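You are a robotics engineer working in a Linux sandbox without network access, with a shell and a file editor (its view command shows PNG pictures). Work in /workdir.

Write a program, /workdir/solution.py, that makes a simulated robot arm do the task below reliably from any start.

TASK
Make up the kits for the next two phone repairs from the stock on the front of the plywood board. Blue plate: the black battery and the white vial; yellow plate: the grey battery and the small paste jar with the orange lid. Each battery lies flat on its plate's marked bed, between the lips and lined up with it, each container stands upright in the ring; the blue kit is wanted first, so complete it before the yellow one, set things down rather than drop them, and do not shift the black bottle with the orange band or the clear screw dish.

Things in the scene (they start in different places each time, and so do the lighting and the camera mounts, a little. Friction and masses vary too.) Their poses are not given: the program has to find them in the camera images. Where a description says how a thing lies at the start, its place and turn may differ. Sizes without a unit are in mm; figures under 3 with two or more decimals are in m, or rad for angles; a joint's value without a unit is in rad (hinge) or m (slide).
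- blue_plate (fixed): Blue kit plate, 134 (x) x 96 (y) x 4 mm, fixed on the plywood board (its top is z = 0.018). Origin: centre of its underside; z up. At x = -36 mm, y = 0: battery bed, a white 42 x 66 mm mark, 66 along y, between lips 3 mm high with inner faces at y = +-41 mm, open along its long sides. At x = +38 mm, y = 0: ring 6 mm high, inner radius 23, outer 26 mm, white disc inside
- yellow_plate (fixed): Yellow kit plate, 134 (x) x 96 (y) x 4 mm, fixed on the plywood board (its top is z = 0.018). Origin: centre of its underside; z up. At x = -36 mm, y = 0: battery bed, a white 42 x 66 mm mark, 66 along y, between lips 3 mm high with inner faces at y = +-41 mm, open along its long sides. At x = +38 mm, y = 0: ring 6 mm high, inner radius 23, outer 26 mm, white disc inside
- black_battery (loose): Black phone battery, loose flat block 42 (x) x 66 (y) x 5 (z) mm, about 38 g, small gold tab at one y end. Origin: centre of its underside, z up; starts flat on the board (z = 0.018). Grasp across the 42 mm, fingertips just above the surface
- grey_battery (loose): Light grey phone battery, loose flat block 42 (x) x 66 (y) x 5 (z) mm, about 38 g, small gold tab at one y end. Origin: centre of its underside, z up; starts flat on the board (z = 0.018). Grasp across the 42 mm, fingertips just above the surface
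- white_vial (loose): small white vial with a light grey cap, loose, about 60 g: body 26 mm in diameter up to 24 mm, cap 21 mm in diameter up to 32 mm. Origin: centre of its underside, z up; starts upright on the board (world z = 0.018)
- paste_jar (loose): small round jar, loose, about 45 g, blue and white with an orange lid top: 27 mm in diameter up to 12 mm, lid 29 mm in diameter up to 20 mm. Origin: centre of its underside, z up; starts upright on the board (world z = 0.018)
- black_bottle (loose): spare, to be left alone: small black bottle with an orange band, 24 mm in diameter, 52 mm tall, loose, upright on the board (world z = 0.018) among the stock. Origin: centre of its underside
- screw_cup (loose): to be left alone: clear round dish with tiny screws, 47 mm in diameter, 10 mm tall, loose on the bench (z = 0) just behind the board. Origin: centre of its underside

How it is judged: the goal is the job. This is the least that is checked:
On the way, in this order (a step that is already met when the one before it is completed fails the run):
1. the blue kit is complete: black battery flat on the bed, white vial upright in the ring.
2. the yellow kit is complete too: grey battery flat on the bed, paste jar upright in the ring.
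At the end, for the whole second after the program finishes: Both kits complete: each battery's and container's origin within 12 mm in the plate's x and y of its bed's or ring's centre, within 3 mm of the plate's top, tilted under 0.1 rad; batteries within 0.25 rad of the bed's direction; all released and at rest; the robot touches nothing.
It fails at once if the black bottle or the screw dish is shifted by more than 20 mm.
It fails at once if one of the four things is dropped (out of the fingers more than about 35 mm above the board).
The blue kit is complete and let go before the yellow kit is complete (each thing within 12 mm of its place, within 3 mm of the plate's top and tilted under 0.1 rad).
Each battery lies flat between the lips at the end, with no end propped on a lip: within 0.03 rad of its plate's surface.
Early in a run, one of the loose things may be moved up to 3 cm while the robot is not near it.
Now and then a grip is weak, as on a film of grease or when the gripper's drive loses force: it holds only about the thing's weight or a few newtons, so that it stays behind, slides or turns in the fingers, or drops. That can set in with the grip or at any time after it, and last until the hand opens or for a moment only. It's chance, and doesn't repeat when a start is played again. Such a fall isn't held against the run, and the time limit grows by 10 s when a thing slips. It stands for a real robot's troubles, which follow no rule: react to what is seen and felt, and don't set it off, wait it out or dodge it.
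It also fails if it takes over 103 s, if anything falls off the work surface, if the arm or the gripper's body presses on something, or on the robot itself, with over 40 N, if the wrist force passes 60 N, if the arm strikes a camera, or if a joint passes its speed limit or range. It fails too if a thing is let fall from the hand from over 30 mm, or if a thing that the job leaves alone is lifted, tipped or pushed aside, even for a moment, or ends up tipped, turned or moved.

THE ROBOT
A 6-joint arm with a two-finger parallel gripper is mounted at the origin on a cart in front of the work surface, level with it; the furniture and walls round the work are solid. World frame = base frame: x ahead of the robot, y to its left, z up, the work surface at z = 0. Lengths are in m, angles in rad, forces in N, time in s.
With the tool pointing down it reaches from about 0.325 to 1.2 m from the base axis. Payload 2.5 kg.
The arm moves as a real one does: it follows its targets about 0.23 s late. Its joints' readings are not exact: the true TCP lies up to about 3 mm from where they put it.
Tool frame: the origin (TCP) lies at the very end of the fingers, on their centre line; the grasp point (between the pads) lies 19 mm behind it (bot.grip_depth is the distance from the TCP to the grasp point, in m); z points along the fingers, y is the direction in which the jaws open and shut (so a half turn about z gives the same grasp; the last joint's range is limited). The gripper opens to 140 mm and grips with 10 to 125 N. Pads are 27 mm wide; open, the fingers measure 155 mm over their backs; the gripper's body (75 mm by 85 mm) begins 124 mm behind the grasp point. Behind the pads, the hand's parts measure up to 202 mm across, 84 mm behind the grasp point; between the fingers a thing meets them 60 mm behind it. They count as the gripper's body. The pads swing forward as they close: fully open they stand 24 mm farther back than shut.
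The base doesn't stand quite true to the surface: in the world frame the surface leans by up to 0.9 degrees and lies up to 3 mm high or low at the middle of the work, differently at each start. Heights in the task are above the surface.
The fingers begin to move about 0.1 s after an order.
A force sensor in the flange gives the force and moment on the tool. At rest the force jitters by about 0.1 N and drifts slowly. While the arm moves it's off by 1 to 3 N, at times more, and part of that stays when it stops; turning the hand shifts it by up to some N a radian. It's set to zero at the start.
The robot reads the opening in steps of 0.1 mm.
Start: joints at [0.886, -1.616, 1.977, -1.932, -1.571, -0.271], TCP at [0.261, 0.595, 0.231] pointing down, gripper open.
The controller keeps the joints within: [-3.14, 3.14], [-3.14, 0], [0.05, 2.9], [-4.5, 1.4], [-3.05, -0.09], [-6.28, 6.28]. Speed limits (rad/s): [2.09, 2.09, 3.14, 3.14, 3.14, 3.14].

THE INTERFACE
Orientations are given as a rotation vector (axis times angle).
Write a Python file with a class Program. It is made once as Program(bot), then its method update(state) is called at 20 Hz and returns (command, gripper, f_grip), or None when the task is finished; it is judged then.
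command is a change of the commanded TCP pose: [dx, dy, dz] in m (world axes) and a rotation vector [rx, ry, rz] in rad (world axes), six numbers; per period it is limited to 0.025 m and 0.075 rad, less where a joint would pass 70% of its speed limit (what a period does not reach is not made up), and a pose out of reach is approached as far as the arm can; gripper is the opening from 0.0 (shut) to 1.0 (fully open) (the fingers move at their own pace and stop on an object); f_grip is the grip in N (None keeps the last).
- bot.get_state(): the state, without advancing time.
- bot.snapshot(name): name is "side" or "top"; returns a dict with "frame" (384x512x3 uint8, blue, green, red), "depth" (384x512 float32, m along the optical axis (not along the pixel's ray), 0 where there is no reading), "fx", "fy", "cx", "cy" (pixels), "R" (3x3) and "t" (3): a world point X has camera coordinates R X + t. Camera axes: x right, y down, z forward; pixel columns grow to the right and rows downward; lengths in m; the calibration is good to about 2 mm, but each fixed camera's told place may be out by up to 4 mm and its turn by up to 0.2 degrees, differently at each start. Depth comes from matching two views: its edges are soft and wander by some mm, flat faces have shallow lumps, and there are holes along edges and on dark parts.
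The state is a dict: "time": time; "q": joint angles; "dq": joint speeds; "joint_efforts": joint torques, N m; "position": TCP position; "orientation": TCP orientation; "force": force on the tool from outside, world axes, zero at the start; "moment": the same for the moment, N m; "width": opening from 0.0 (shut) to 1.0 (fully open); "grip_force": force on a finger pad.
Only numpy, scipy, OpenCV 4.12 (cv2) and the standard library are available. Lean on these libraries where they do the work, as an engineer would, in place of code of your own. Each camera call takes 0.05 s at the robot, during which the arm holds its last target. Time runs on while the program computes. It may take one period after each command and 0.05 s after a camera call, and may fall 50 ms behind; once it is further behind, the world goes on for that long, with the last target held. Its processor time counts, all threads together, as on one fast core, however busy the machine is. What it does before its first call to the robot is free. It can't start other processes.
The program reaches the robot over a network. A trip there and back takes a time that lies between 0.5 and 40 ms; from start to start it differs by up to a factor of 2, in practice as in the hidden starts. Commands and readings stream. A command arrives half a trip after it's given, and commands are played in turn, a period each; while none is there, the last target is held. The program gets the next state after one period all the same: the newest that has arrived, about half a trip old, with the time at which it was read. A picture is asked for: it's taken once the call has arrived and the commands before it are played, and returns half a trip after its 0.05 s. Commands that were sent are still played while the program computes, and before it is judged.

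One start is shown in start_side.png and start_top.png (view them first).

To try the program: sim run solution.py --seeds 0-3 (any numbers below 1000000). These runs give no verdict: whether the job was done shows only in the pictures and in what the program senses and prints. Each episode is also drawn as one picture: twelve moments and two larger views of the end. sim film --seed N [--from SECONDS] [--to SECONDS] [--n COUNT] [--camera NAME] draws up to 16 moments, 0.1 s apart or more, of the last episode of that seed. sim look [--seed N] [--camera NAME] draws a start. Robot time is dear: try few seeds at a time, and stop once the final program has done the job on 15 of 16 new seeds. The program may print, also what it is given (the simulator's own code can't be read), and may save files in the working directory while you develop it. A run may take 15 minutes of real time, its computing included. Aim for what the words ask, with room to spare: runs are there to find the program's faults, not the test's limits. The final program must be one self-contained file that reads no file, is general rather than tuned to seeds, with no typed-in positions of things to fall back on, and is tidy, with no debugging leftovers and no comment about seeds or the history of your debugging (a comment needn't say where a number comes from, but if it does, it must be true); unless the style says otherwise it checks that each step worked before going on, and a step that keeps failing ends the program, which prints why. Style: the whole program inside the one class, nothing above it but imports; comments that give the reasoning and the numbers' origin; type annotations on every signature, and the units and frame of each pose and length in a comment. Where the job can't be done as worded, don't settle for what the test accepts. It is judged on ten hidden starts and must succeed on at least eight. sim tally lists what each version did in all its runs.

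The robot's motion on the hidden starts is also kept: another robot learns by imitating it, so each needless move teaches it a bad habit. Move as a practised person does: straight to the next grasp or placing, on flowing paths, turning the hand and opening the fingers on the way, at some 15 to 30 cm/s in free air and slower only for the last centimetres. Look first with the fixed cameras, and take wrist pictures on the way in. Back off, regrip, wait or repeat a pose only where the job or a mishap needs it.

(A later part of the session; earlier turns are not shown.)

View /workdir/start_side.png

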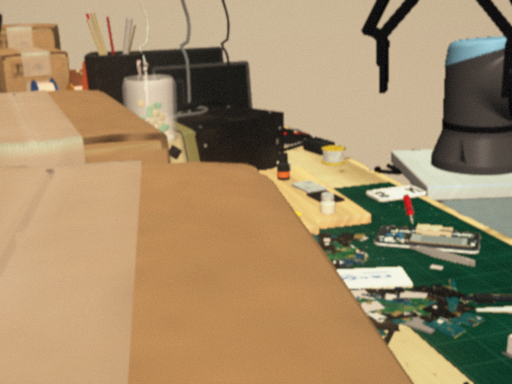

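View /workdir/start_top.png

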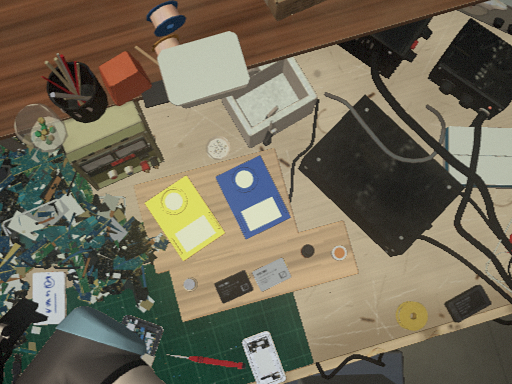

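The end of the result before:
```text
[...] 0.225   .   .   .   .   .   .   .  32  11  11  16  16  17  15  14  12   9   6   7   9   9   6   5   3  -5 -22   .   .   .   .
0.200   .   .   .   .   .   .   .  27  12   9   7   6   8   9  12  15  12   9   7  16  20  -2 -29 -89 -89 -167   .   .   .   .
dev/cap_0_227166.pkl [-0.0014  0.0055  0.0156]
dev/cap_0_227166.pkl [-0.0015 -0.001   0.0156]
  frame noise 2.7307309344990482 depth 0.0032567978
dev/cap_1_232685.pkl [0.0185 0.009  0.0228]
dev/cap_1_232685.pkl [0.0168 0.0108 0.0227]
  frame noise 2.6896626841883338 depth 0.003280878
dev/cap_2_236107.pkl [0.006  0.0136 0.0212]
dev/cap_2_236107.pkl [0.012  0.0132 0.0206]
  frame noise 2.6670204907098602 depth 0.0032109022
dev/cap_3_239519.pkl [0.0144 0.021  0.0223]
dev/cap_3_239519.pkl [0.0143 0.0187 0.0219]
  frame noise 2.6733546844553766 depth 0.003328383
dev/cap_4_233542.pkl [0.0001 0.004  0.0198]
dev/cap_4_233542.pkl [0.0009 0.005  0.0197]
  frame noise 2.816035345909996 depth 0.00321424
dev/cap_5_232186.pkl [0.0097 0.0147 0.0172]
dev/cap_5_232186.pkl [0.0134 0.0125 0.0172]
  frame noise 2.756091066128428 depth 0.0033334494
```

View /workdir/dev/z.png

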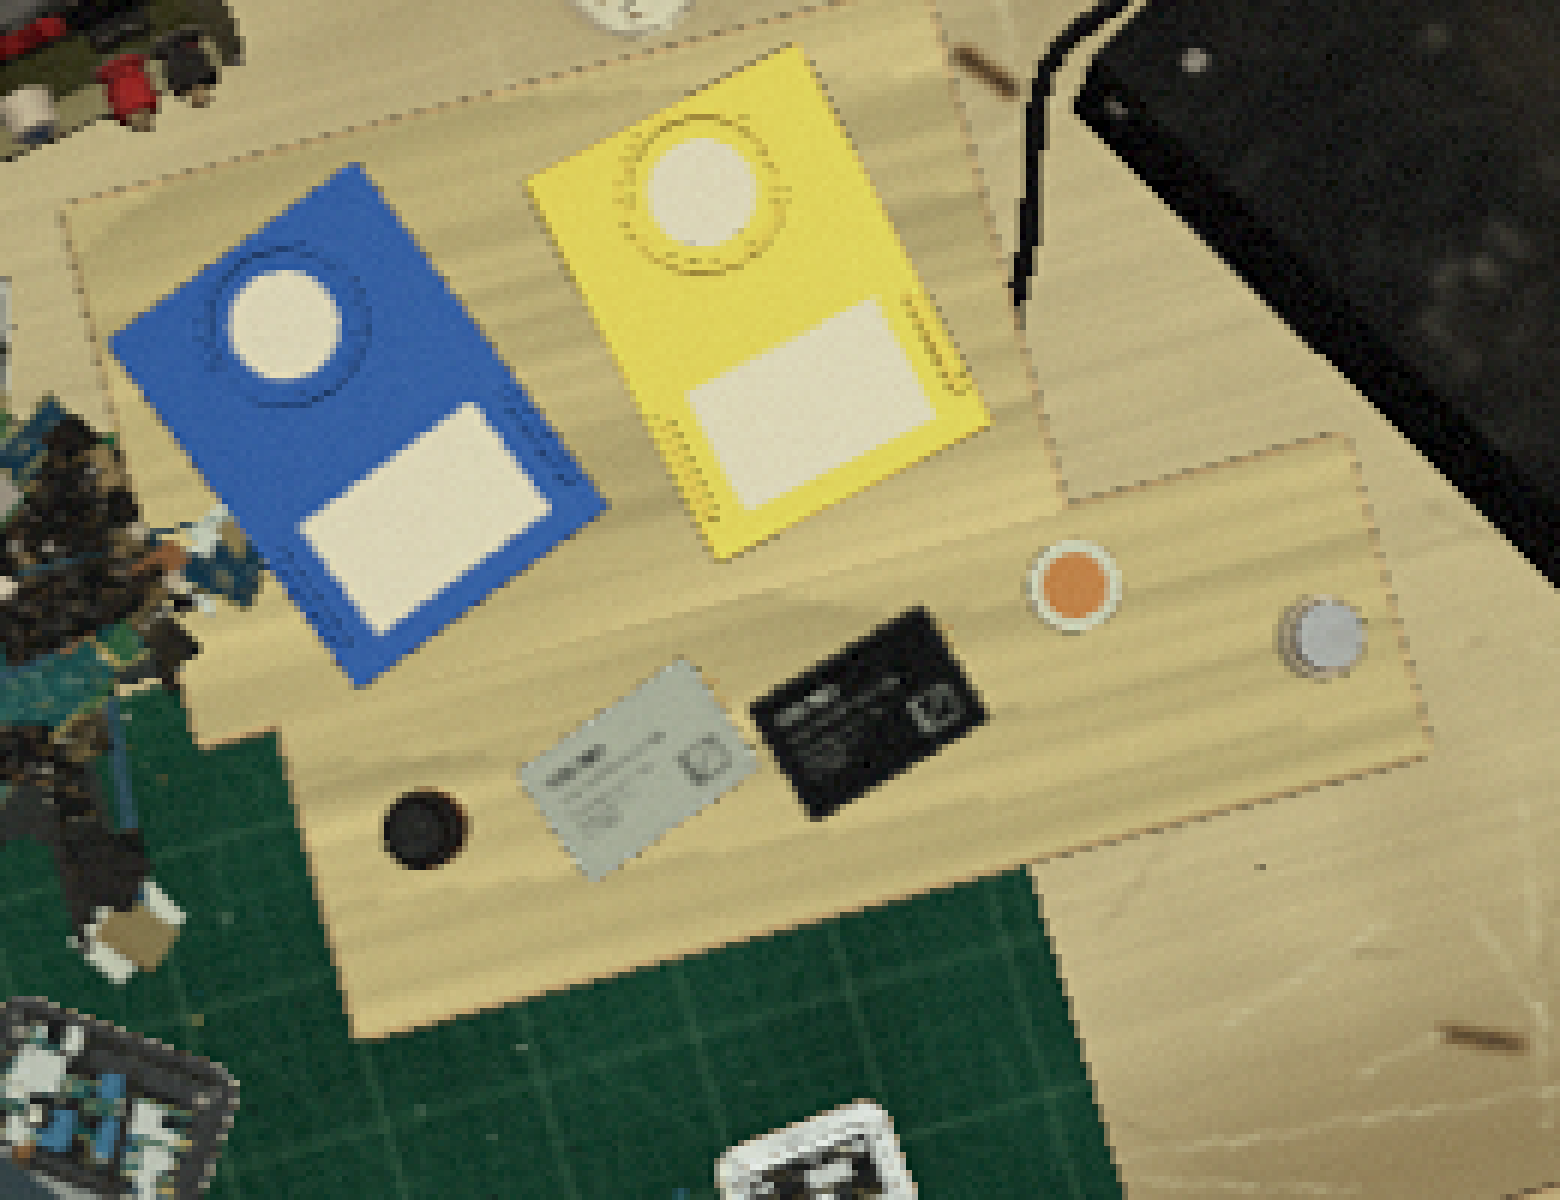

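```bash
cd /workdir; cat > dev/probe.py <<'E'
import numpy as np, pickle, cv2
from scipy.spatial.transform import Rotation as Ro
class Program:
    def __init__(s,bot):
        s.bot=bot; s.st=bot.get_state(); s.p=s.st['position'].copy()
        R=Ro.from_rotvec(s.st['orientation']).as_matrix(); s.yaw=np.arctan2(R[1,1],R[0,1]); print('yaw',s.yaw)
        s.g=1.0; s.log=[]; s.pics=[]; s.tag=''; s.gen=s.run()
    def snap(s,t):
        s.pics.append((t,s.st,s.bot.snapshot('top'),s.bot.snapshot('side')))
    def step(s,p,yaw):
        c=np.r_[p-s.p,0,0,yaw-s.yaw]; s.p=p.copy(); s.yaw=yaw
        s.log.append((s.tag,s.st,s.p.copy(),s.yaw,s.g)); return c,s.g,30.
    def go(s,p,yaw,T):
        p0,y0=s.p.copy(),s.yaw; n=int(T*20)
        for i in range(1,n+1):
            u=i/n; u=u*u*(3-2*u); yield s.step(p0+(np.array(p)-p0)*u,y0+(yaw-y0)*u)
    def wait(s,n):
        for i in range(n): yield s.step(s.p,s.yaw)
    def touch(s,v):
        f0=s.st['force'][2]
        for i in range(100):
            if s.st['force'][2]-f0>3: break
            yield s.step(s.p-[0,0,v*.05],s.yaw)
    def run(s):
        s.snap('start')
        c=s.pics[0][2]
        g=c['frame'].max(2)<90
        n,l,stt,cen=cv2.connectedComponentsWithStats(g.astype('u1'))
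        k=[i for i in range(n) if 600<stt[i,4]<900 and 180<cen[i][0]<330 and 240<cen[i][1]<320][0]
        def w(u,v,z):
            C=-c['R'].T@c['t']; d=np.stack([(u-c['cx'])/c['fx'],(v-c['cy'])/c['fy'],np.ones_like(u)],-1)@c['R']
            return C+d*((z-C[2])/d[:,2])[:,None]
        v,u=np.nonzero(l==k); P=w(u*1.,v*1.,.023)[:,:2]; m=P.mean(0); e=np.linalg.eigh(np.cov(P.T))[1][:,0]
        a=np.arctan2(e[1],e[0]); a=s.yaw+(a-s.yaw+np.pi/2)%np.pi-np.pi/2; print(m,a)
        s.g=0.064/.14; s.tag='in'
        yield from s.go([m[0],m[1]+.15,.13],a,1.5); yield from s.wait(6); s.snap('way')
        yield from s.go([m[0],m[1]+.07,.09],a,.7); yield from s.wait(6); s.snap('way2')
        yield from s.go([*m,.06],a,.7); yield from s.wait(6); s.snap('above')
        s.tag='down'; yield from s.go([*m,.024],a,.6); yield from s.wait(10)
        s.tag='touch'; yield from s.touch(.006)
        s.tag='hold'; z=s.st['position'][2]; yield from s.wait(10); s.snap('touch')
        s.tag='back'; yield s.step(np.r_[m,z+.0035],a); yield from s.wait(10)
        s.tag='close'; s.g=0; yield from s.wait(16); s.snap('closed')
        s.tag='lift'; yield from s.go([*m,.045],a,.6); yield from s.wait(6)
        s.tag='tour'
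        for nm,q in (('bedL',(.46,.35)),('ringL',(.52,.39)),('bedR',(.49,.22)),('ringR',(.56,.25))):
            yield from s.go([*q,.045],a,.8); yield from s.wait(6); s.snap(nm)
        yield from s.go([.49,.22,.045],a,.8); yield from s.go([.49,.22,.030],a,.5); yield from s.wait(6)
        s.tag='set'; yield from s.touch(.008)
        s.tag='hold'; yield from s.wait(8)
        s.tag='open'; s.g=.06/.14; yield from s.wait(12)
        s.tag='up'; yield from s.go([.49,.22,.11],a,.7)
        for nm,q in (('sR',(.42,.08)),('sR2',(.42,.14)),('sL',(.36,.35))):
            yield from s.go([*q,.11],a,1.2); yield from s.wait(6); s.snap(nm)
        pickle.dump((s.log,s.pics),open('/workdir/dev/probe.pkl','wb'))
    def update(s,st):
        s.st=st; return next(s.gen,None)
E
sim run dev/probe.py --seeds 3; ls pics
cat > dev/v3.py <<'E'
import pickle,numpy as np,cv2
np.set_printoptions(linewidth=250,precision=2,suppress=True)
log,pics=pickle.load(open('dev/probe.pkl','rb'))
for i,(t,st,p,y,g) in enumerate(log):
    if t=='tour' or (t=='up' and i%4) or (t=='touch' and st['force'][2]<1 and i%4): continue
    print(t,'%.3f'%st['time'],p*1e3,st['position']*1e3,st['force'],'w %.1f gf %.1f'%(st['width']*140,st['grip_force']))
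for k,nm in((2,'top'),(3,'side')):
    ims=[]
    for p in pics[1:]:
        im=p[k]['frame'].copy(); im=im[100:384,60:440] if k==2 else im[20:304,100:480]
        im=cv2.resize(im,None,fx=1.4,fy=1.4); cv2.putText(im,p[0],(5,20),0,.7,(0,0,255),2); ims.append(im)
    cv2.imwrite('dev/p_%s.png'%nm,np.vstack([np.hstack(ims[i:i+4]) for i in(0,4,8)]))
E
python3 dev/v3.py
```

View /workdir/dev/p_top.png

View /workdir/dev/p_side.png

```text
seed 3: ran (26.02 s)
  peaks (forces smoothed over 0.04 s; joint_speed as a share of its limit): {'wrist_N': 43.49, 'joint_speed': 0.37}
  printed:
    yaw -0.41378687684979576
    [0.3780137  0.28343624] 0.4532917760639892
seed 3 drawn, picture: /workdir/pics/film_7_3.png
1 run
film_7_3.png
in 0.000 [261.74 594.63 230.88] [261.36 595.16 231.21] [0. 0. 0.] w 140.0 gf 0.0
in 0.158 [262.84 593.1  229.92] [261.37 595.15 231.18] [-0.11  0.22  0.1 ] w 140.0 gf 0.0
in 0.208 [264.62 590.63 228.38] [261.45 595.09 231.2 ] [-0.31  0.15  0.36] w 140.0 gf 0.0
in 0.258 [267.03 587.3  226.29] [261.58 594.91 231.1 ] [-0.39  0.74 -0.01] w 130.0 gf 0.0
in 0.308 [270.   583.18 223.71] [261.99 594.36 230.75] [-0.29  0.92 -0.54] w 117.7 gf 0.0
in 0.358 [273.49 578.34 220.69] [262.76 593.31 230.08] [-0.17 -0.08 -1.  ] w 105.2 gf 0.0
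in 0.408 [277.45 572.85 217.25] [263.99 591.67 229.08] [-0.33  0.52 -0.99] w 92.7 gf 0.0
in 0.458 [281.82 566.79 213.46] [265.7  589.34 227.61] [-1.41 -0.91 -0.64] w 80.2 gf 0.0
in 0.508 [286.56 560.23 209.35] [267.94 586.32 225.72] [-1.67 -0.99  0.26] w 67.6 gf 0.0
in 0.558 [291.6  553.23 204.97] [270.63 582.57 223.33] [-0.92  0.03  0.76] w 64.2 gf 0.0
in 0.608 [296.91 545.88 200.37] [273.85 578.2  220.57] [-1.66  0.74  0.48] w 64.0 gf 0.0
in 0.658 [302.42 538.23 195.59] [277.52 573.23 217.46] [-0.93  0.98 -0.22] w 64.0 gf 0.0
in 0.708 [308.09 530.37 190.67] [281.65 567.7  213.99] [-0.38  0.38 -0.95] w 64.0 gf 0.0
in 0.758 [313.86 522.37 185.66] [286.08 561.63 210.17] [-1.88  0.17 -0.85] w 64.0 gf 0.0
in 0.808 [319.69 514.3  180.61] [290.86 555.11 206.07] [-0.66  1.22 -2.37] w 64.0 gf 0.0
in 0.858 [325.51 506.22 175.55] [295.96 548.23 201.76] [-0.54  2.07 -1.21] w 64.0 gf 0.0
in 0.908 [331.28 498.22 170.54] [301.22 540.98 197.18] [-0.52  1.85 -1.4 ] w 64.0 gf 0.0
in 0.958 [336.95 490.36 165.63] [306.67 533.54 192.49] [-0.64  0.75 -1.  ] w 64.0 gf 0.0
in 1.008 [342.46 482.72 160.84] [312.26 525.88 187.69] [-0.5   0.44 -1.4 ] w 64.0 gf 0.0
in 1.058 [347.77 475.36 156.24] [317.86 518.12 182.78] [-0.39  1.14 -2.38] w 64.0 gf 0.0
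in 1.108 [352.82 468.37 151.86] [323.54 510.34 177.93] [ 0.88  0.06 -1.52] w 64.0 gf 0.0
in 1.158 [357.55 461.8  147.75] [329.14 502.59 173.06] [-0.22  0.94 -1.37] w 64.0 gf 0.0
in 1.208 [361.92 455.74 143.96] [334.65 494.93 168.24] [-1.11 -0.79 -1.01] w 64.0 gf 0.0
in 1.258 [365.88 450.26 140.53] [340.02 487.44 163.55] [-1.18 -1.08 -1.26] w 64.0 gf 0.0
in 1.308 [369.37 445.42 137.5 ] [345.22 480.2  159.02] [-0.07  0.01 -0.64] w 64.0 gf 0.0
in 1.358 [372.35 441.29 134.92] [350.14 473.28 154.7 ] [-1.49 -1.32  0.37] w 64.0 gf 0.0
in 1.408 [374.75 437.96 132.83] [354.78 466.75 150.62] [-0.03 -0.32 -2.18] w 64.0 gf 0.0
in 1.458 [376.53 435.5  131.29] [359.07 460.69 146.84] [ 0.11 -0.69 -0.97] w 64.0 gf 0.0
in 1.508 [377.63 433.96 130.33] [362.93 455.16 143.38] [-1.82 -1.47 -1.74] w 64.0 gf 0.0
in 1.558 [378.01 433.44 130.  ] [366.46 450.28 140.4 ] [-1.65 -0.87 -1.66] w 64.0 gf 0.0
in 1.608 [378.01 433.44 130.  ] [369.38 446.02 137.71] [-2.18 -1.1   0.27] w 64.0 gf 0.0
in 1.658 [378.01 433.44 130.  ] [371.77 442.51 135.54] [-1.69  0.79 -0.96] w 64.0 gf 0.0
in 1.708 [378.01 433.44 130.  ] [373.62 439.81 133.86] [-1.05 -0.42 -0.58] w 64.0 gf 0.0
in 1.758 [378.01 433.44 130.  ] [374.95 437.83 132.64] [-1.13 -0.74  0.19] w 64.0 gf 0.0
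in 1.808 [378.01 433.44 130.  ] [375.93 436.41 131.78] [-0.78 -1.25 -1.42] w 64.0 gf 0.0
in 1.858 [378.01 433.44 130.  ] [376.6  435.45 131.21] [-0.99 -1.02 -0.94] w 64.0 gf 0.0
in 1.908 [378.01 432.27 129.42] [377.06 434.79 130.8 ] [-1.17 -0.3  -1.57] w 64.0 gf 0.0
in 2.058 [378.01 429.   127.78] [377.76 433.84 130.25] [-1.16 -0.08 -1.41] w 64.0 gf 0.0
in 2.108 [378.01 423.99 125.28] [377.83 433.61 130.12] [-1.54  0.02 -1.19] w 64.0 gf 0.0
in 2.158 [378.01 417.58 122.07] [377.95 433.08 129.88] [-1.62  0.06 -1.01] w 64.0 gf 0.0
in 2.208 [378.01 410.11 118.34] [378.06 431.85 129.28] [-1.71  0.79 -1.08] w 64.0 gf 0.0
in 2.258 [378.01 401.95 114.26] [378.1  429.64 128.2 ] [-0.91  1.47 -0.92] w 64.0 gf 0.0
in 2.308 [378.01 393.44 110.  ] [378.14 426.26 126.48] [-1.13  0.59 -0.74] w 64.0 gf 0.0
in 2.358 [378.01 384.92 105.74] [378.22 421.82 124.27] [-1.12  1.44 -1.22] w 64.0 gf 0.0
in 2.408 [378.01 376.76 101.66] [378.32 416.32 121.55] [-1.28 -0.02  0.83] w 64.0 gf 0.0
in 2.458 [378.01 369.3   97.93] [378.41 409.96 118.38] [-1.76  0.71  0.16] w 64.0 gf 0.0
in 2.508 [378.01 362.88  94.72] [378.48 402.95 114.9 ] [-2.13 -0.02 -0.76] w 64.0 gf 0.0
in 2.558 [378.01 357.87  92.22] [378.52 395.58 111.21] [-2.02  0.54 -0.13] w 64.0 gf 0.0
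in 2.608 [378.01 354.6   90.58] [378.54 388.18 107.5 ] [-1.03  0.46 -1.57] w 64.0 gf 0.0
in 2.658 [378.01 353.44  90.  ] [378.52 381.03 103.9 ] [-0.95 -0.32 -2.5 ] w 64.0 gf 0.0
in 2.708 [378.01 353.44  90.  ] [378.45 374.44 100.58] [-1.38 -0.55 -1.97] w 64.0 gf 0.0
in 2.758 [378.01 353.44  90.  ] [378.38 368.8   97.74] [-1.09 -0.32 -0.38] w 64.0 gf 0.0
in 2.808 [378.01 353.44  90.  ] [378.26 364.31  95.44] [-1.07 -1.37 -1.04] w 64.0 gf 0.0
in 2.858 [378.01 353.44  90.  ] [378.26 361.    93.84] [-0.75 -0.76 -0.45] w 64.0 gf 0.0
in 2.908 [378.01 353.44  90.  ] [378.16 358.59  92.6 ] [-1.62 -0.65 -1.71] w 64.0 gf 0.0
in 2.958 [378.01 353.44  90.  ] [378.09 356.93  91.74] [-0.92 -0.28 -1.41] w 64.0 gf 0.0
in 3.008 [378.01 352.42  89.56] [378.08 355.79  91.18] [-1.28 -0.4  -1.42] w 64.0 gf 0.0
in 3.167 [378.01 349.56  88.34] [378.03 354.08  90.31] [-1.01 -0.12 -0.98] w 64.0 gf 0.0
in 3.217 [378.01 345.17  86.46] [378.03 353.79  90.19] [-0.92 -0.35 -0.53] w 64.0 gf 0.0
in 3.267 [378.01 339.56  84.05] [378.07 353.25  89.97] [-0.99  0.13 -0.84] w 64.0 gf 0.0
in 3.317 [378.01 333.03  81.25] [378.1  352.12  89.49] [-1.2  -0.06 -0.44] w 64.0 gf 0.0
in 3.367 [378.01 325.89  78.19] [378.16 350.15  88.68] [-1.87  0.45 -1.48] w 64.0 gf 0.0
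in 3.417 [378.01 318.44  75.  ] [378.17 347.2   87.4 ] [-2.01  0.68 -0.44] w 64.0 gf 0.0
in 3.467 [378.01 310.99  71.81] [378.15 343.24  85.65] [-1.58  0.94 -0.69] w 64.0 gf 0.0
in 3.517 [378.01 303.84  68.75] [378.27 338.43  83.65] [-1.51  1.08 -0.28] w 64.0 gf 0.0
in 3.567 [378.01 297.31  65.95] [378.32 332.86  81.28] [-2.72  1.47  0.03] w 64.0 gf 0.0
in 3.617 [378.01 291.7   63.54] [378.38 326.74  78.66] [-1.7   0.28 -1.46] w 64.0 gf 0.0
in 3.667 [378.01 287.31  61.66] [378.42 320.29  75.9 ] [-1.83 -0.13 -0.54] w 64.0 gf 0.0
in 3.717 [378.01 284.46  60.44] [378.42 313.82  73.12] [-1.4  -0.03 -0.55] w 64.0 gf 0.0
in 3.767 [378.01 283.44  60.  ] [378.42 307.56  70.44] [-0.64  0.62 -0.19] w 64.0 gf 0.0
in 3.817 [378.01 283.44  60.  ] [378.35 301.83  67.93] [-0.17  0.43 -0.28] w 64.0 gf 0.0
in 3.867 [378.01 283.44  60.  ] [378.27 296.88  65.78] [-1.96  0.16 -1.62] w 64.0 gf 0.0
in 3.917 [378.01 283.44  60.  ] [378.29 292.99  64.16] [-0.67  0.63 -0.49] w 64.0 gf 0.0
in 3.967 [378.01 283.44  60.  ] [378.18 290.05  62.86] [-1.28  0.56 -0.73] w 64.0 gf 0.0
in 4.017 [378.01 283.44  60.  ] [378.1  287.94  61.94] [-0.42 -0.11 -1.11] w 64.0 gf 0.0
in 4.067 [378.01 283.44  60.  ] [378.07 286.51  61.31] [-1.47 -0.23 -0.61] w 64.0 gf 0.0
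down 4.117 [378.01 283.44  59.29] [378.05 285.51  60.88] [-1.65 -0.17 -0.22] w 64.0 gf 0.0
down 4.275 [378.01 283.44  57.33] [378.03 284.01  60.25] [-1.26  0.24 -0.35] w 64.0 gf 0.0
down 4.325 [378.01 283.44  54.38] [378.03 283.83  60.11] [-1.87  0.14 -0.52] w 64.0 gf 0.0
down 4.375 [378.01 283.44  50.67] [378.07 283.7   59.8 ] [-1.9  -0.15  0.17] w 64.0 gf 0.0
down 4.425 [378.01 283.44  46.46] [378.1  283.62  59.08] [-2.15  0.29  0.27] w 64.0 gf 0.0
down 4.475 [378.01 283.44  42.  ] [378.14 283.57  57.78] [-2.09  0.44  0.79] w 64.0 gf 0.0
down 4.525 [378.01 283.44  37.54] [378.17 283.55  55.8 ] [-1.91  0.06  0.7 ] w 64.0 gf 0.0
down 4.575 [378.01 283.44  33.33] [378.21 283.54  53.28] [-1.94  0.33  0.16] w 64.0 gf 0.0
down 4.625 [378.01 283.44  29.62] [378.22 283.52  50.19] [-1.99  1.15  0.21] w 64.0 gf 0.0
down 4.675 [378.01 283.44  26.67] [378.23 283.52  46.7 ] [-1.76  0.43 -0.58] w 64.0 gf 0.0
down 4.725 [378.01 283.44  24.71] [378.2  283.5   42.98] [-1.55  0.67 -0.59] w 64.0 gf 0.0
down 4.775 [378.01 283.44  24.  ] [378.18 283.48  39.25] [-2.22  0.18 -1.34] w 64.0 gf 0.0
down 4.825 [378.01 283.44  24.  ] [378.13 283.46  35.7 ] [-2.01  1.38 -0.63] w 64.0 gf 0.0
down 4.875 [378.01 283.44  24.  ] [378.08 283.45  32.6 ] [-1.28  1.17 -1.38] w 64.0 gf 0.0
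down 4.925 [378.01 283.44  24.  ] [378.03 283.42  30.09] [-1.25 -0.15 -1.98] w 64.0 gf 0.0
down 4.975 [378.01 283.44  24.  ] [377.96 283.41  28.2 ] [-2.38  0.27 -1.56] w 64.0 gf 0.0
down 5.025 [378.01 283.44  24.  ] [377.98 283.4   26.9 ] [-1.04 -0.21 -1.68] w 64.0 gf 0.0
down 5.075 [378.01 283.44  24.  ] [377.98 283.42  25.96] [-0.19 -0.58 -1.12] w 64.0 gf 0.0
down 5.125 [378.01 283.44  24.  ] [377.98 283.39  25.31] [-0.55 -0.14 -0.93] w 64.0 gf 0.0
down 5.175 [378.01 283.44  24.  ] [378.   283.42  24.88] [-0.94 -0.19 -1.39] w 64.0 gf 0.0
down 5.225 [378.01 283.44  24.  ] [378.   283.43  24.59] [-1.05 -0.01 -1.28] w 64.0 gf 0.0
down 5.275 [378.01 283.44  24.  ] [378.01 283.41  24.39] [-0.97  0.5  -1.4 ] w 64.0 gf 0.0
touch 5.425 [378.01 283.44  23.1 ] [378.03 283.43  24.11] [-1.13  0.44 -1.09] w 64.0 gf 0.0
touch 5.625 [378.01 283.44  21.9 ] [378.04 283.43  23.41] [-0.57  0.21 -1.15] w 64.0 gf 0.0
touch 5.825 [378.01 283.44  20.7 ] [378.02 283.43  22.31] [-0.15  0.32 -0.72] w 64.0 gf 0.0
touch 6.025 [378.01 283.44  19.5 ] [378.04 283.43  21.16] [-0.9   0.37 -0.97] w 64.0 gf 0.0
touch 6.225 [378.01 283.44  18.3 ] [378.01 283.43  19.95] [-1.2   0.59 -0.58] w 64.0 gf 0.0
touch 6.425 [378.01 283.44  17.1 ] [378.02 283.43  18.75] [-0.85  0.33 -0.28] w 64.0 gf 0.0
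touch 6.625 [378.01 283.44  15.9 ] [378.01 283.42  17.53] [-1.01  1.11  0.34] w 64.0 gf 0.0
touch 6.825 [378.01 283.44  14.7 ] [378.04 283.42  16.36] [-1.58  0.48 -0.07] w 64.0 gf 0.0
touch 7.025 [378.01 283.44  13.5 ] [378.01 283.42  15.15] [-1.79  0.   -0.14] w 64.0 gf 0.0
touch 7.225 [378.01 283.44  12.3 ] [378.03 283.42  13.95] [-0.97  0.17 -0.16] w 64.0 gf 0.0
touch 7.425 [378.01 283.44  11.1 ] [378.02 283.42  12.75] [-1.79 -0.04 -0.43] w 64.0 gf 0.0
hold 7.525 [378.01 283.44  10.8 ] [378.03 283.43  12.16] [-2.2  -0.5   2.95] w 64.0 gf 2.1
hold 7.575 [378.01 283.44  10.8 ] [378.21 283.5   12.02] [-7.04 -1.96 12.69] w 64.0 gf 6.8
hold 7.625 [378.01 283.44  10.8 ] [378.36 283.56  11.92] [-10.92  -3.26  20.59] w 64.0 gf 10.8
hold 7.675 [378.01 283.44  10.8 ] [378.48 283.59  11.86] [-13.86  -4.16  26.73] w 64.0 gf 13.6
hold 7.725 [378.01 283.44  10.8 ] [378.55 283.63  11.83] [-16.    -5.06  30.56] w 64.0 gf 15.6
hold 7.775 [378.01 283.44  10.8 ] [378.62 283.66  11.79] [-17.35  -5.65  32.95] w 64.0 gf 16.9
hold 7.825 [378.01 283.44  10.8 ] [378.66 283.68  11.78] [-18.38  -5.75  34.99] w 64.0 gf 17.9
hold 7.875 [378.01 283.44  10.8 ] [378.68 283.69  11.76] [-18.88  -6.03  36.31] w 64.0 gf 18.5
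hold 7.925 [378.01 283.44  10.8 ] [378.69 283.69  11.74] [-19.4   -6.36  36.93] w 64.0 gf 18.9
hold 7.975 [378.01 283.44  10.8 ] [378.71 283.69  11.73] [-19.57  -6.01  37.23] w 64.0 gf 19.2
back 8.025 [378.01 283.44  15.66] [378.73 283.69  11.74] [-19.82  -6.25  38.15] w 64.0 gf 19.3
back 8.175 [378.01 283.44  15.66] [378.75 283.71  11.75] [-19.85  -6.37  37.81] w 64.0 gf 19.4
back 8.225 [378.01 283.44  15.66] [378.51 283.62  11.94] [-14.35  -4.63  21.04] w 64.0 gf 11.1
back 8.275 [378.01 283.44  15.66] [378.08 283.48  12.35] [-1.88  0.21 -1.03] w 64.0 gf 0.0
back 8.325 [378.01 283.44  15.66] [378.06 283.46  13.07] [-1.34 -0.37 -0.71] w 64.0 gf 0.0
back 8.375 [378.01 283.44  15.66] [378.07 283.44  13.78] [-1.24 -0.42 -0.69] w 64.0 gf 0.0
back 8.425 [378.01 283.44  15.66] [378.05 283.44  14.32] [-1.16 -0.83 -0.76] w 64.0 gf 0.0
back 8.475 [378.01 283.44  15.66] [378.07 283.45  14.75] [-1.56 -0.39 -0.88] w 64.0 gf 0.0
back 8.525 [378.01 283.44  15.66] [378.05 283.44  15.04] [-1.39 -0.18 -1.42] w 64.0 gf 0.0
back 8.575 [378.01 283.44  15.66] [378.06 283.43  15.25] [-1.22 -0.12 -1.49] w 64.0 gf 0.0
back 8.625 [378.01 283.44  15.66] [378.04 283.43  15.37] [-1.35  0.17 -1.58] w 64.0 gf 0.0
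close 8.675 [378.01 283.44  15.66] [378.03 283.43  15.46] [-1.38  0.22 -1.62] w 64.0 gf 0.0
close 8.725 [378.01 283.44  15.66] [378.02 283.43  15.52] [-1.31  0.24 -1.45] w 64.0 gf 0.0
close 8.775 [378.01 283.44  15.66] [378.04 283.45  15.59] [-1.56  0.44 -1.51] w 64.0 gf 0.0
close 8.825 [378.01 283.44  15.66] [378.02 283.44  15.61] [-1.67  0.34 -1.72] w 54.1 gf 0.0
close 8.875 [378.01 283.44  15.66] [378.05 283.43  15.64] [-3.17 -1.17  1.5 ] w 41.7 gf 2.6
close 8.925 [378.01 283.44  15.66] [378.35 283.52  15.91] [-3.18 -0.1   4.42] w 39.9 gf 29.1
close 8.975 [378.01 283.44  15.66] [378.35 283.54  15.92] [-2.83  0.38  4.6 ] w 39.9 gf 29.1
close 9.025 [378.01 283.44  15.66] [378.35 283.54  15.93] [-2.57  0.35  4.1 ] w 39.9 gf 29.1
close 9.075 [378.01 283.44  15.66] [378.34 283.53  15.91] [-2.4   0.52  4.  ] w 39.9 gf 29.1
close 9.125 [378.01 283.44  15.66] [378.32 283.53  15.9 ] [-2.41  0.34  3.95] w 39.9 gf 29.1
close 9.175 [378.01 283.44  15.66] [378.34 283.52  15.91] [-2.46  0.52  3.98] w 39.9 gf 29.1
close 9.225 [378.01 283.44  15.66] [378.34 283.52  15.91] [-2.23  0.5   3.8 ] w 39.9 gf 29.1
close 9.275 [378.01 283.44  15.66] [378.36 283.54  15.93] [-2.48  0.34  3.75] w 39.9 gf 29.1
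close 9.325 [378.01 283.44  15.66] [378.32 283.53  15.91] [-2.49  0.51  3.97] w 39.9 gf 29.1
close 9.375 [378.01 283.44  15.66] [378.33 283.53  15.91] [-2.32  0.53  3.82] w 39.9 gf 29.1
close 9.425 [378.01 283.44  15.66] [378.34 283.53  15.92] [-2.54  0.53  3.99] w 39.9 gf 29.1
lift 9.475 [378.01 283.44  16.24] [378.33 283.53  15.91] [-2.41  0.35  3.88] w 39.9 gf 29.1
lift 9.633 [378.01 283.44  17.84] [378.34 283.52  15.92] [-2.42  0.53  3.85] w 39.9 gf 29.1
lift 9.683 [378.01 283.44  20.25] [378.33 283.52  15.96] [-1.37  0.88  1.26] w 39.8 gf 29.3
lift 9.733 [378.01 283.44  23.27] [378.15 283.46  16.06] [-1.46  0.17 -1.75] w 39.8 gf 29.5
lift 9.783 [378.01 283.44  26.7 ] [377.97 283.41  16.49] [-1.61  0.5  -1.93] w 39.8 gf 29.5
lift 9.833 [378.01 283.44  30.33] [377.93 283.39  17.5 ] [-1.58  0.14 -1.92] w 39.8 gf 29.5
lift 9.883 [378.01 283.44  33.96] [377.93 283.38  19.05] [-1.12 -0.15 -1.35] w 39.8 gf 29.5
lift 9.933 [378.01 283.44  37.39] [377.91 283.39  21.1 ] [-2.08 -0.45 -0.68] w 39.8 gf 29.5
lift 9.983 [378.01 283.44  40.42] [377.94 283.39  23.59] [-1.39 -0.47 -2.04] w 39.8 gf 29.5
lift 10.033 [378.01 283.44  42.83] [377.96 283.41  26.41] [-1.63  1.27 -2.14] w 39.8 gf 29.5
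lift 10.083 [378.01 283.44  44.42] [378.03 283.43  29.44] [-1.26  0.72 -2.38] w 39.8 gf 29.5
lift 10.133 [378.01 283.44  45.  ] [378.06 283.43  32.47] [-1.79  0.01 -0.98] w 39.8 gf 29.5
lift 10.183 [378.01 283.44  45.  ] [378.11 283.45  35.37] [-1.33 -0.22 -1.38] w 39.8 gf 29.5
lift 10.233 [378.01 283.44  45.  ] [378.15 283.47  37.91] [-1.45 -1.37 -1.38] w 39.8 gf 29.5
lift 10.283 [378.01 283.44  45.  ] [378.17 283.47  39.97] [-1.42 -1.33 -0.98] w 39.8 gf 29.5
lift 10.333 [378.01 283.44  45.  ] [378.15 283.47  41.5 ] [-1.91 -0.6  -1.36] w 39.8 gf 29.5
lift 10.383 [378.01 283.44  45.  ] [378.13 283.46  42.6 ] [-1.99  0.04 -1.94] w 39.8 gf 29.5
lift 10.433 [378.01 283.44  45.  ] [378.09 283.46  43.37] [-2.65  0.22 -2.11] w 39.8 gf 29.5
set 16.908 [490.  220.   29.6] [489.97 219.98  30.67] [-2.17  0.38 -1.17] w 39.8 gf 29.5
set 16.958 [490.  220.   29.2] [489.97 219.97  30.44] [-2.17  0.33 -0.82] w 39.8 gf 29.5
set 17.008 [490.  220.   28.8] [489.97 219.99  30.26] [-2.14  0.3  -0.7 ] w 39.8 gf 29.5
set 17.058 [490.  220.   28.4] [490.02 219.98  30.09] [-1.88  0.4  -0.8 ] w 39.8 gf 29.5
set 17.108 [490. 220.  28.] [490.01 220.    29.84] [-1.45  0.31 -0.58] w 39.8 gf 29.5
set 17.158 [490.  220.   27.6] [490.01 219.98  29.54] [-1.48  0.5  -0.87] w 39.8 gf 29.5
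set 17.208 [490.  220.   27.2] [490.   220.    29.21] [-1.23  0.38 -0.69] w 39.8 gf 29.5
set 17.258 [490.  220.   26.8] [490.01 220.    28.88] [-1.29  0.41 -0.99] w 39.8 gf 29.5
set 17.308 [490.  220.   26.4] [490.   219.98  28.51] [-1.14  0.66 -0.72] w 39.8 gf 29.5
set 17.358 [490. 220.  26.] [490.   219.98  28.13] [-1.63  0.42 -0.41] w 39.8 gf 29.5
set 17.408 [490.  220.   25.6] [489.99 220.    27.76] [-1.87  0.67 -0.42] w 39.8 gf 29.5
set 17.458 [490.  220.   25.2] [489.99 219.99  27.36] [-1.7   0.47 -0.7 ] w 39.8 gf 29.5
set 17.508 [490.  220.   24.8] [489.99 219.99  26.96] [-1.49  0.38 -1.06] w 39.8 gf 29.5
set 17.558 [490.  220.   24.4] [489.97 219.99  26.56] [-1.75  0.64 -0.86] w 39.8 gf 29.5
set 17.608 [490. 220.  24.] [489.98 219.98  26.17] [-1.44  0.54 -0.63] w 39.8 gf 29.5
set 17.658 [490.  220.   23.6] [490.   219.97  25.79] [-1.25 -0.04 -0.76] w 39.8 gf 29.5
set 17.708 [490.  220.   23.2] [490.01 219.99  25.41] [-1.04  0.72 -0.46] w 39.8 gf 29.5
set 17.758 [490.  220.   22.8] [489.98 219.99  24.97] [-0.75  0.59 -0.57] w 39.8 gf 29.5
set 17.808 [490.  220.   22.4] [489.98 219.99  24.57] [-1.25  0.73 -0.61] w 39.8 gf 29.5
set 17.858 [490. 220.  22.] [490.   220.    24.19] [-1.25  0.85 -0.77] w 39.8 gf 29.5
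set 17.908 [490.  220.   21.6] [489.98 219.98  23.77] [-1.42  0.66 -0.98] w 39.8 gf 29.5
set 17.958 [490.  220.   21.2] [489.98 219.98  23.38] [-1.17  0.49 -0.37] w 39.8 gf 29.5
set 18.008 [490.  220.   20.8] [489.97 219.98  22.98] [-1.09  0.39 -0.76] w 39.8 gf 29.5
set 18.058 [490.  220.   20.4] [489.98 220.    22.58] [-1.44  0.05 -0.99] w 39.8 gf 29.5
set 18.108 [490. 220.  20.] [489.98 220.    22.18] [-1.46 -0.27 -0.81] w 39.8 gf 29.5
set 18.158 [490.  220.   19.6] [489.98 219.98  21.77] [-0.8  -0.6  -0.25] w 39.8 gf 29.5
hold 18.208 [490.  220.   19.6] [490.13 220.    21.52] [-4.12 -0.94 12.54] w 39.8 gf 30.5
hold 18.258 [490.  220.   19.6] [490.49 220.04  21.45] [-6.07 -1.02 19.28] w 39.8 gf 31.1
hold 18.308 [490.  220.   19.6] [490.8  220.09  21.37] [-7.57 -1.18 25.5 ] w 39.8 gf 31.6
hold 18.358 [490.  220.   19.6] [491.07 220.08  21.32] [-8.62 -1.13 29.64] w 39.8 gf 31.9
hold 18.408 [490.  220.   19.6] [491.23 220.11  21.27] [-9.71 -1.97 32.43] w 39.8 gf 32.2
hold 18.458 [490.  220.   19.6] [491.4  220.14  21.28] [-10.12  -1.85  34.09] w 39.8 gf 32.3
hold 18.508 [490.  220.   19.6] [491.48 220.16  21.26] [-10.3   -2.25  35.52] w 39.8 gf 32.4
hold 18.558 [490.  220.   19.6] [491.56 220.15  21.25] [-10.67  -2.06  36.08] w 39.8 gf 32.5
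open 18.608 [490.  220.   19.6] [491.59 220.16  21.24] [-10.91  -2.11  36.88] w 39.8 gf 32.6
open 18.658 [490.  220.   19.6] [491.65 220.17  21.24] [-10.94  -1.98  37.04] w 39.8 gf 32.6
open 18.708 [490.  220.   19.6] [491.66 220.18  21.24] [-11.12  -1.94  37.3 ] w 39.8 gf 32.6
open 18.758 [490.  220.   19.6] [490.95 220.1   20.54] [-1.26 -0.35 -1.38] w 49.7 gf 0.0
open 18.808 [490.  220.   19.6] [490.26 220.03  19.93] [-0.66 -0.05 -1.38] w 59.3 gf 0.0
open 18.858 [490.  220.   19.6] [490.07 220.01  19.71] [-0.46  0.32 -1.05] w 60.0 gf 0.0
open 18.908 [490.  220.   19.6] [490.01 220.    19.64] [-0.31  0.07 -0.7 ] w 60.0 gf 0.0
open 18.958 [490.  220.   19.6] [490.04 219.99  19.64] [-0.52  0.13 -0.8 ] w 60.0 gf 0.0
open 19.008 [490.  220.   19.6] [490.02 219.99  19.62] [-0.51 -0.01 -0.83] w 60.0 gf 0.0
open 19.058 [490.  220.   19.6] [490.   219.99  19.59] [-0.43 -0.17 -0.77] w 60.0 gf 0.0
open 19.108 [490.  220.   19.6] [490.01 219.98  19.6 ] [-0.56  0.01 -0.85] w 60.0 gf 0.0
open 19.158 [490.  220.   19.6] [490.01 220.01  19.6 ] [-0.57  0.04 -0.98] w 60.0 gf 0.0
up 19.258 [490.   220.    24.61] [490.02 219.99  19.62] [-0.62  0.02 -0.79] w 60.0 gf 0.0
up 19.458 [490.   220.    55.18] [489.8  219.94  23.84] [-1.22 -0.05 -2.26] w 60.0 gf 0.0
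up 19.658 [490.   220.    92.08] [490.14 219.99  45.79] [-1.14 -0.04 -0.31] w 60.0 gf 0.0
up 19.858 [490. 220. 110.] [490.7  220.05  78.43] [-0.09  0.17 -0.18] w 60.0 gf 0.0
up 20.058 [484.81 209.63 110.  ] [490.45 219.72 101.42] [-1.94  0.93 -1.02] w 60.0 gf 0.0
up 20.258 [471.85 183.7  110.  ] [486.4  212.18 108.28] [-1.06 -0.3  -1.15] w 60.0 gf 0.0
up 20.458 [455. 150. 110.] [476.16 191.45 109.84] [-0.66 -0.01 -1.64] w 60.0 gf 0.0
up 20.658 [438.15 116.3  110.  ] [461.33 161.1  110.32] [-1.29 -0.43 -0.84] w 60.0 gf 0.0
up 20.858 [425.19  90.37 110.  ] [445.03 128.24 110.45] [-0.9  -0.44 -0.6 ] w 60.0 gf 0.0
up 21.058 [420.  80. 110.] [431.05 100.6  110.38] [-2.08 -0.34 -1.91] w 60.0 gf 0.0
up 21.258 [420.  80. 110.] [422.99  85.38 110.12] [-1.82 -0.   -0.66] w 60.0 gf 0.0
up 21.567 [420.    81.18 110.  ] [420.28  80.46 110.03] [-0.88 -0.3  -0.65] w 60.0 gf 0.0
up 21.767 [420.    89.38 110.  ] [420.07  81.16 110.02] [-0.82 -0.33 -0.22] w 60.0 gf 0.0
up 21.967 [420.   102.57 110.  ] [420.05  87.05 109.98] [-1.54  0.2  -0.66] w 60.0 gf 0.0
up 22.167 [420.   117.43 110.  ] [420.1   98.15 110.02] [-1.46 -1.2  -1.8 ] w 60.0 gf 0.0
up 22.367 [420.   130.63 110.  ] [420.13 111.99 110.01] [-2.12  0.39 -0.35] w 60.0 gf 0.0
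up 22.567 [420.   138.82 110.  ] [420.1  125.37 110.01] [-1.68  0.11 -0.24] w 60.0 gf 0.0
up 22.767 [420. 140. 110.] [420.06 135.02 110.01] [-0.57  0.57 -1.  ] w 60.0 gf 0.0
up 22.967 [420. 140. 110.] [420.01 138.85 110.  ] [-0.42  0.04 -0.48] w 60.0 gf 0.0
up 23.267 [415.56 155.56 110.  ] [419.88 140.41 110.  ] [-0.35 -0.35 -0.79] w 60.0 gf 0.0
up 23.467 [404.44 194.44 110.  ] [416.86 151.62 110.02] [-0.98 -0.58 -1.91] w 60.0 gf 0.0
up 23.667 [390. 245. 110.] [408.58 182.39 110.02] [-0.82 -1.16 -0.87] w 60.0 gf 0.0
up 23.867 [375.56 295.56 110.  ] [396.33 227.4  110.11] [-0.08  0.96 -0.59] w 60.0 gf 0.0
up 24.067 [364.44 334.44 110.  ] [382.53 276.39 110.2 ] [-0.05  1.21 -1.66] w 60.0 gf 0.0
up 24.267 [360. 350. 110.] [370.2  318.08 110.18] [-0.97  1.53 -1.14] w 60.0 gf 0.0
up 24.467 [360. 350. 110.] [362.84 341.5  110.08] [-1.78 -0.12 -0.79] w 60.0 gf 0.0
```

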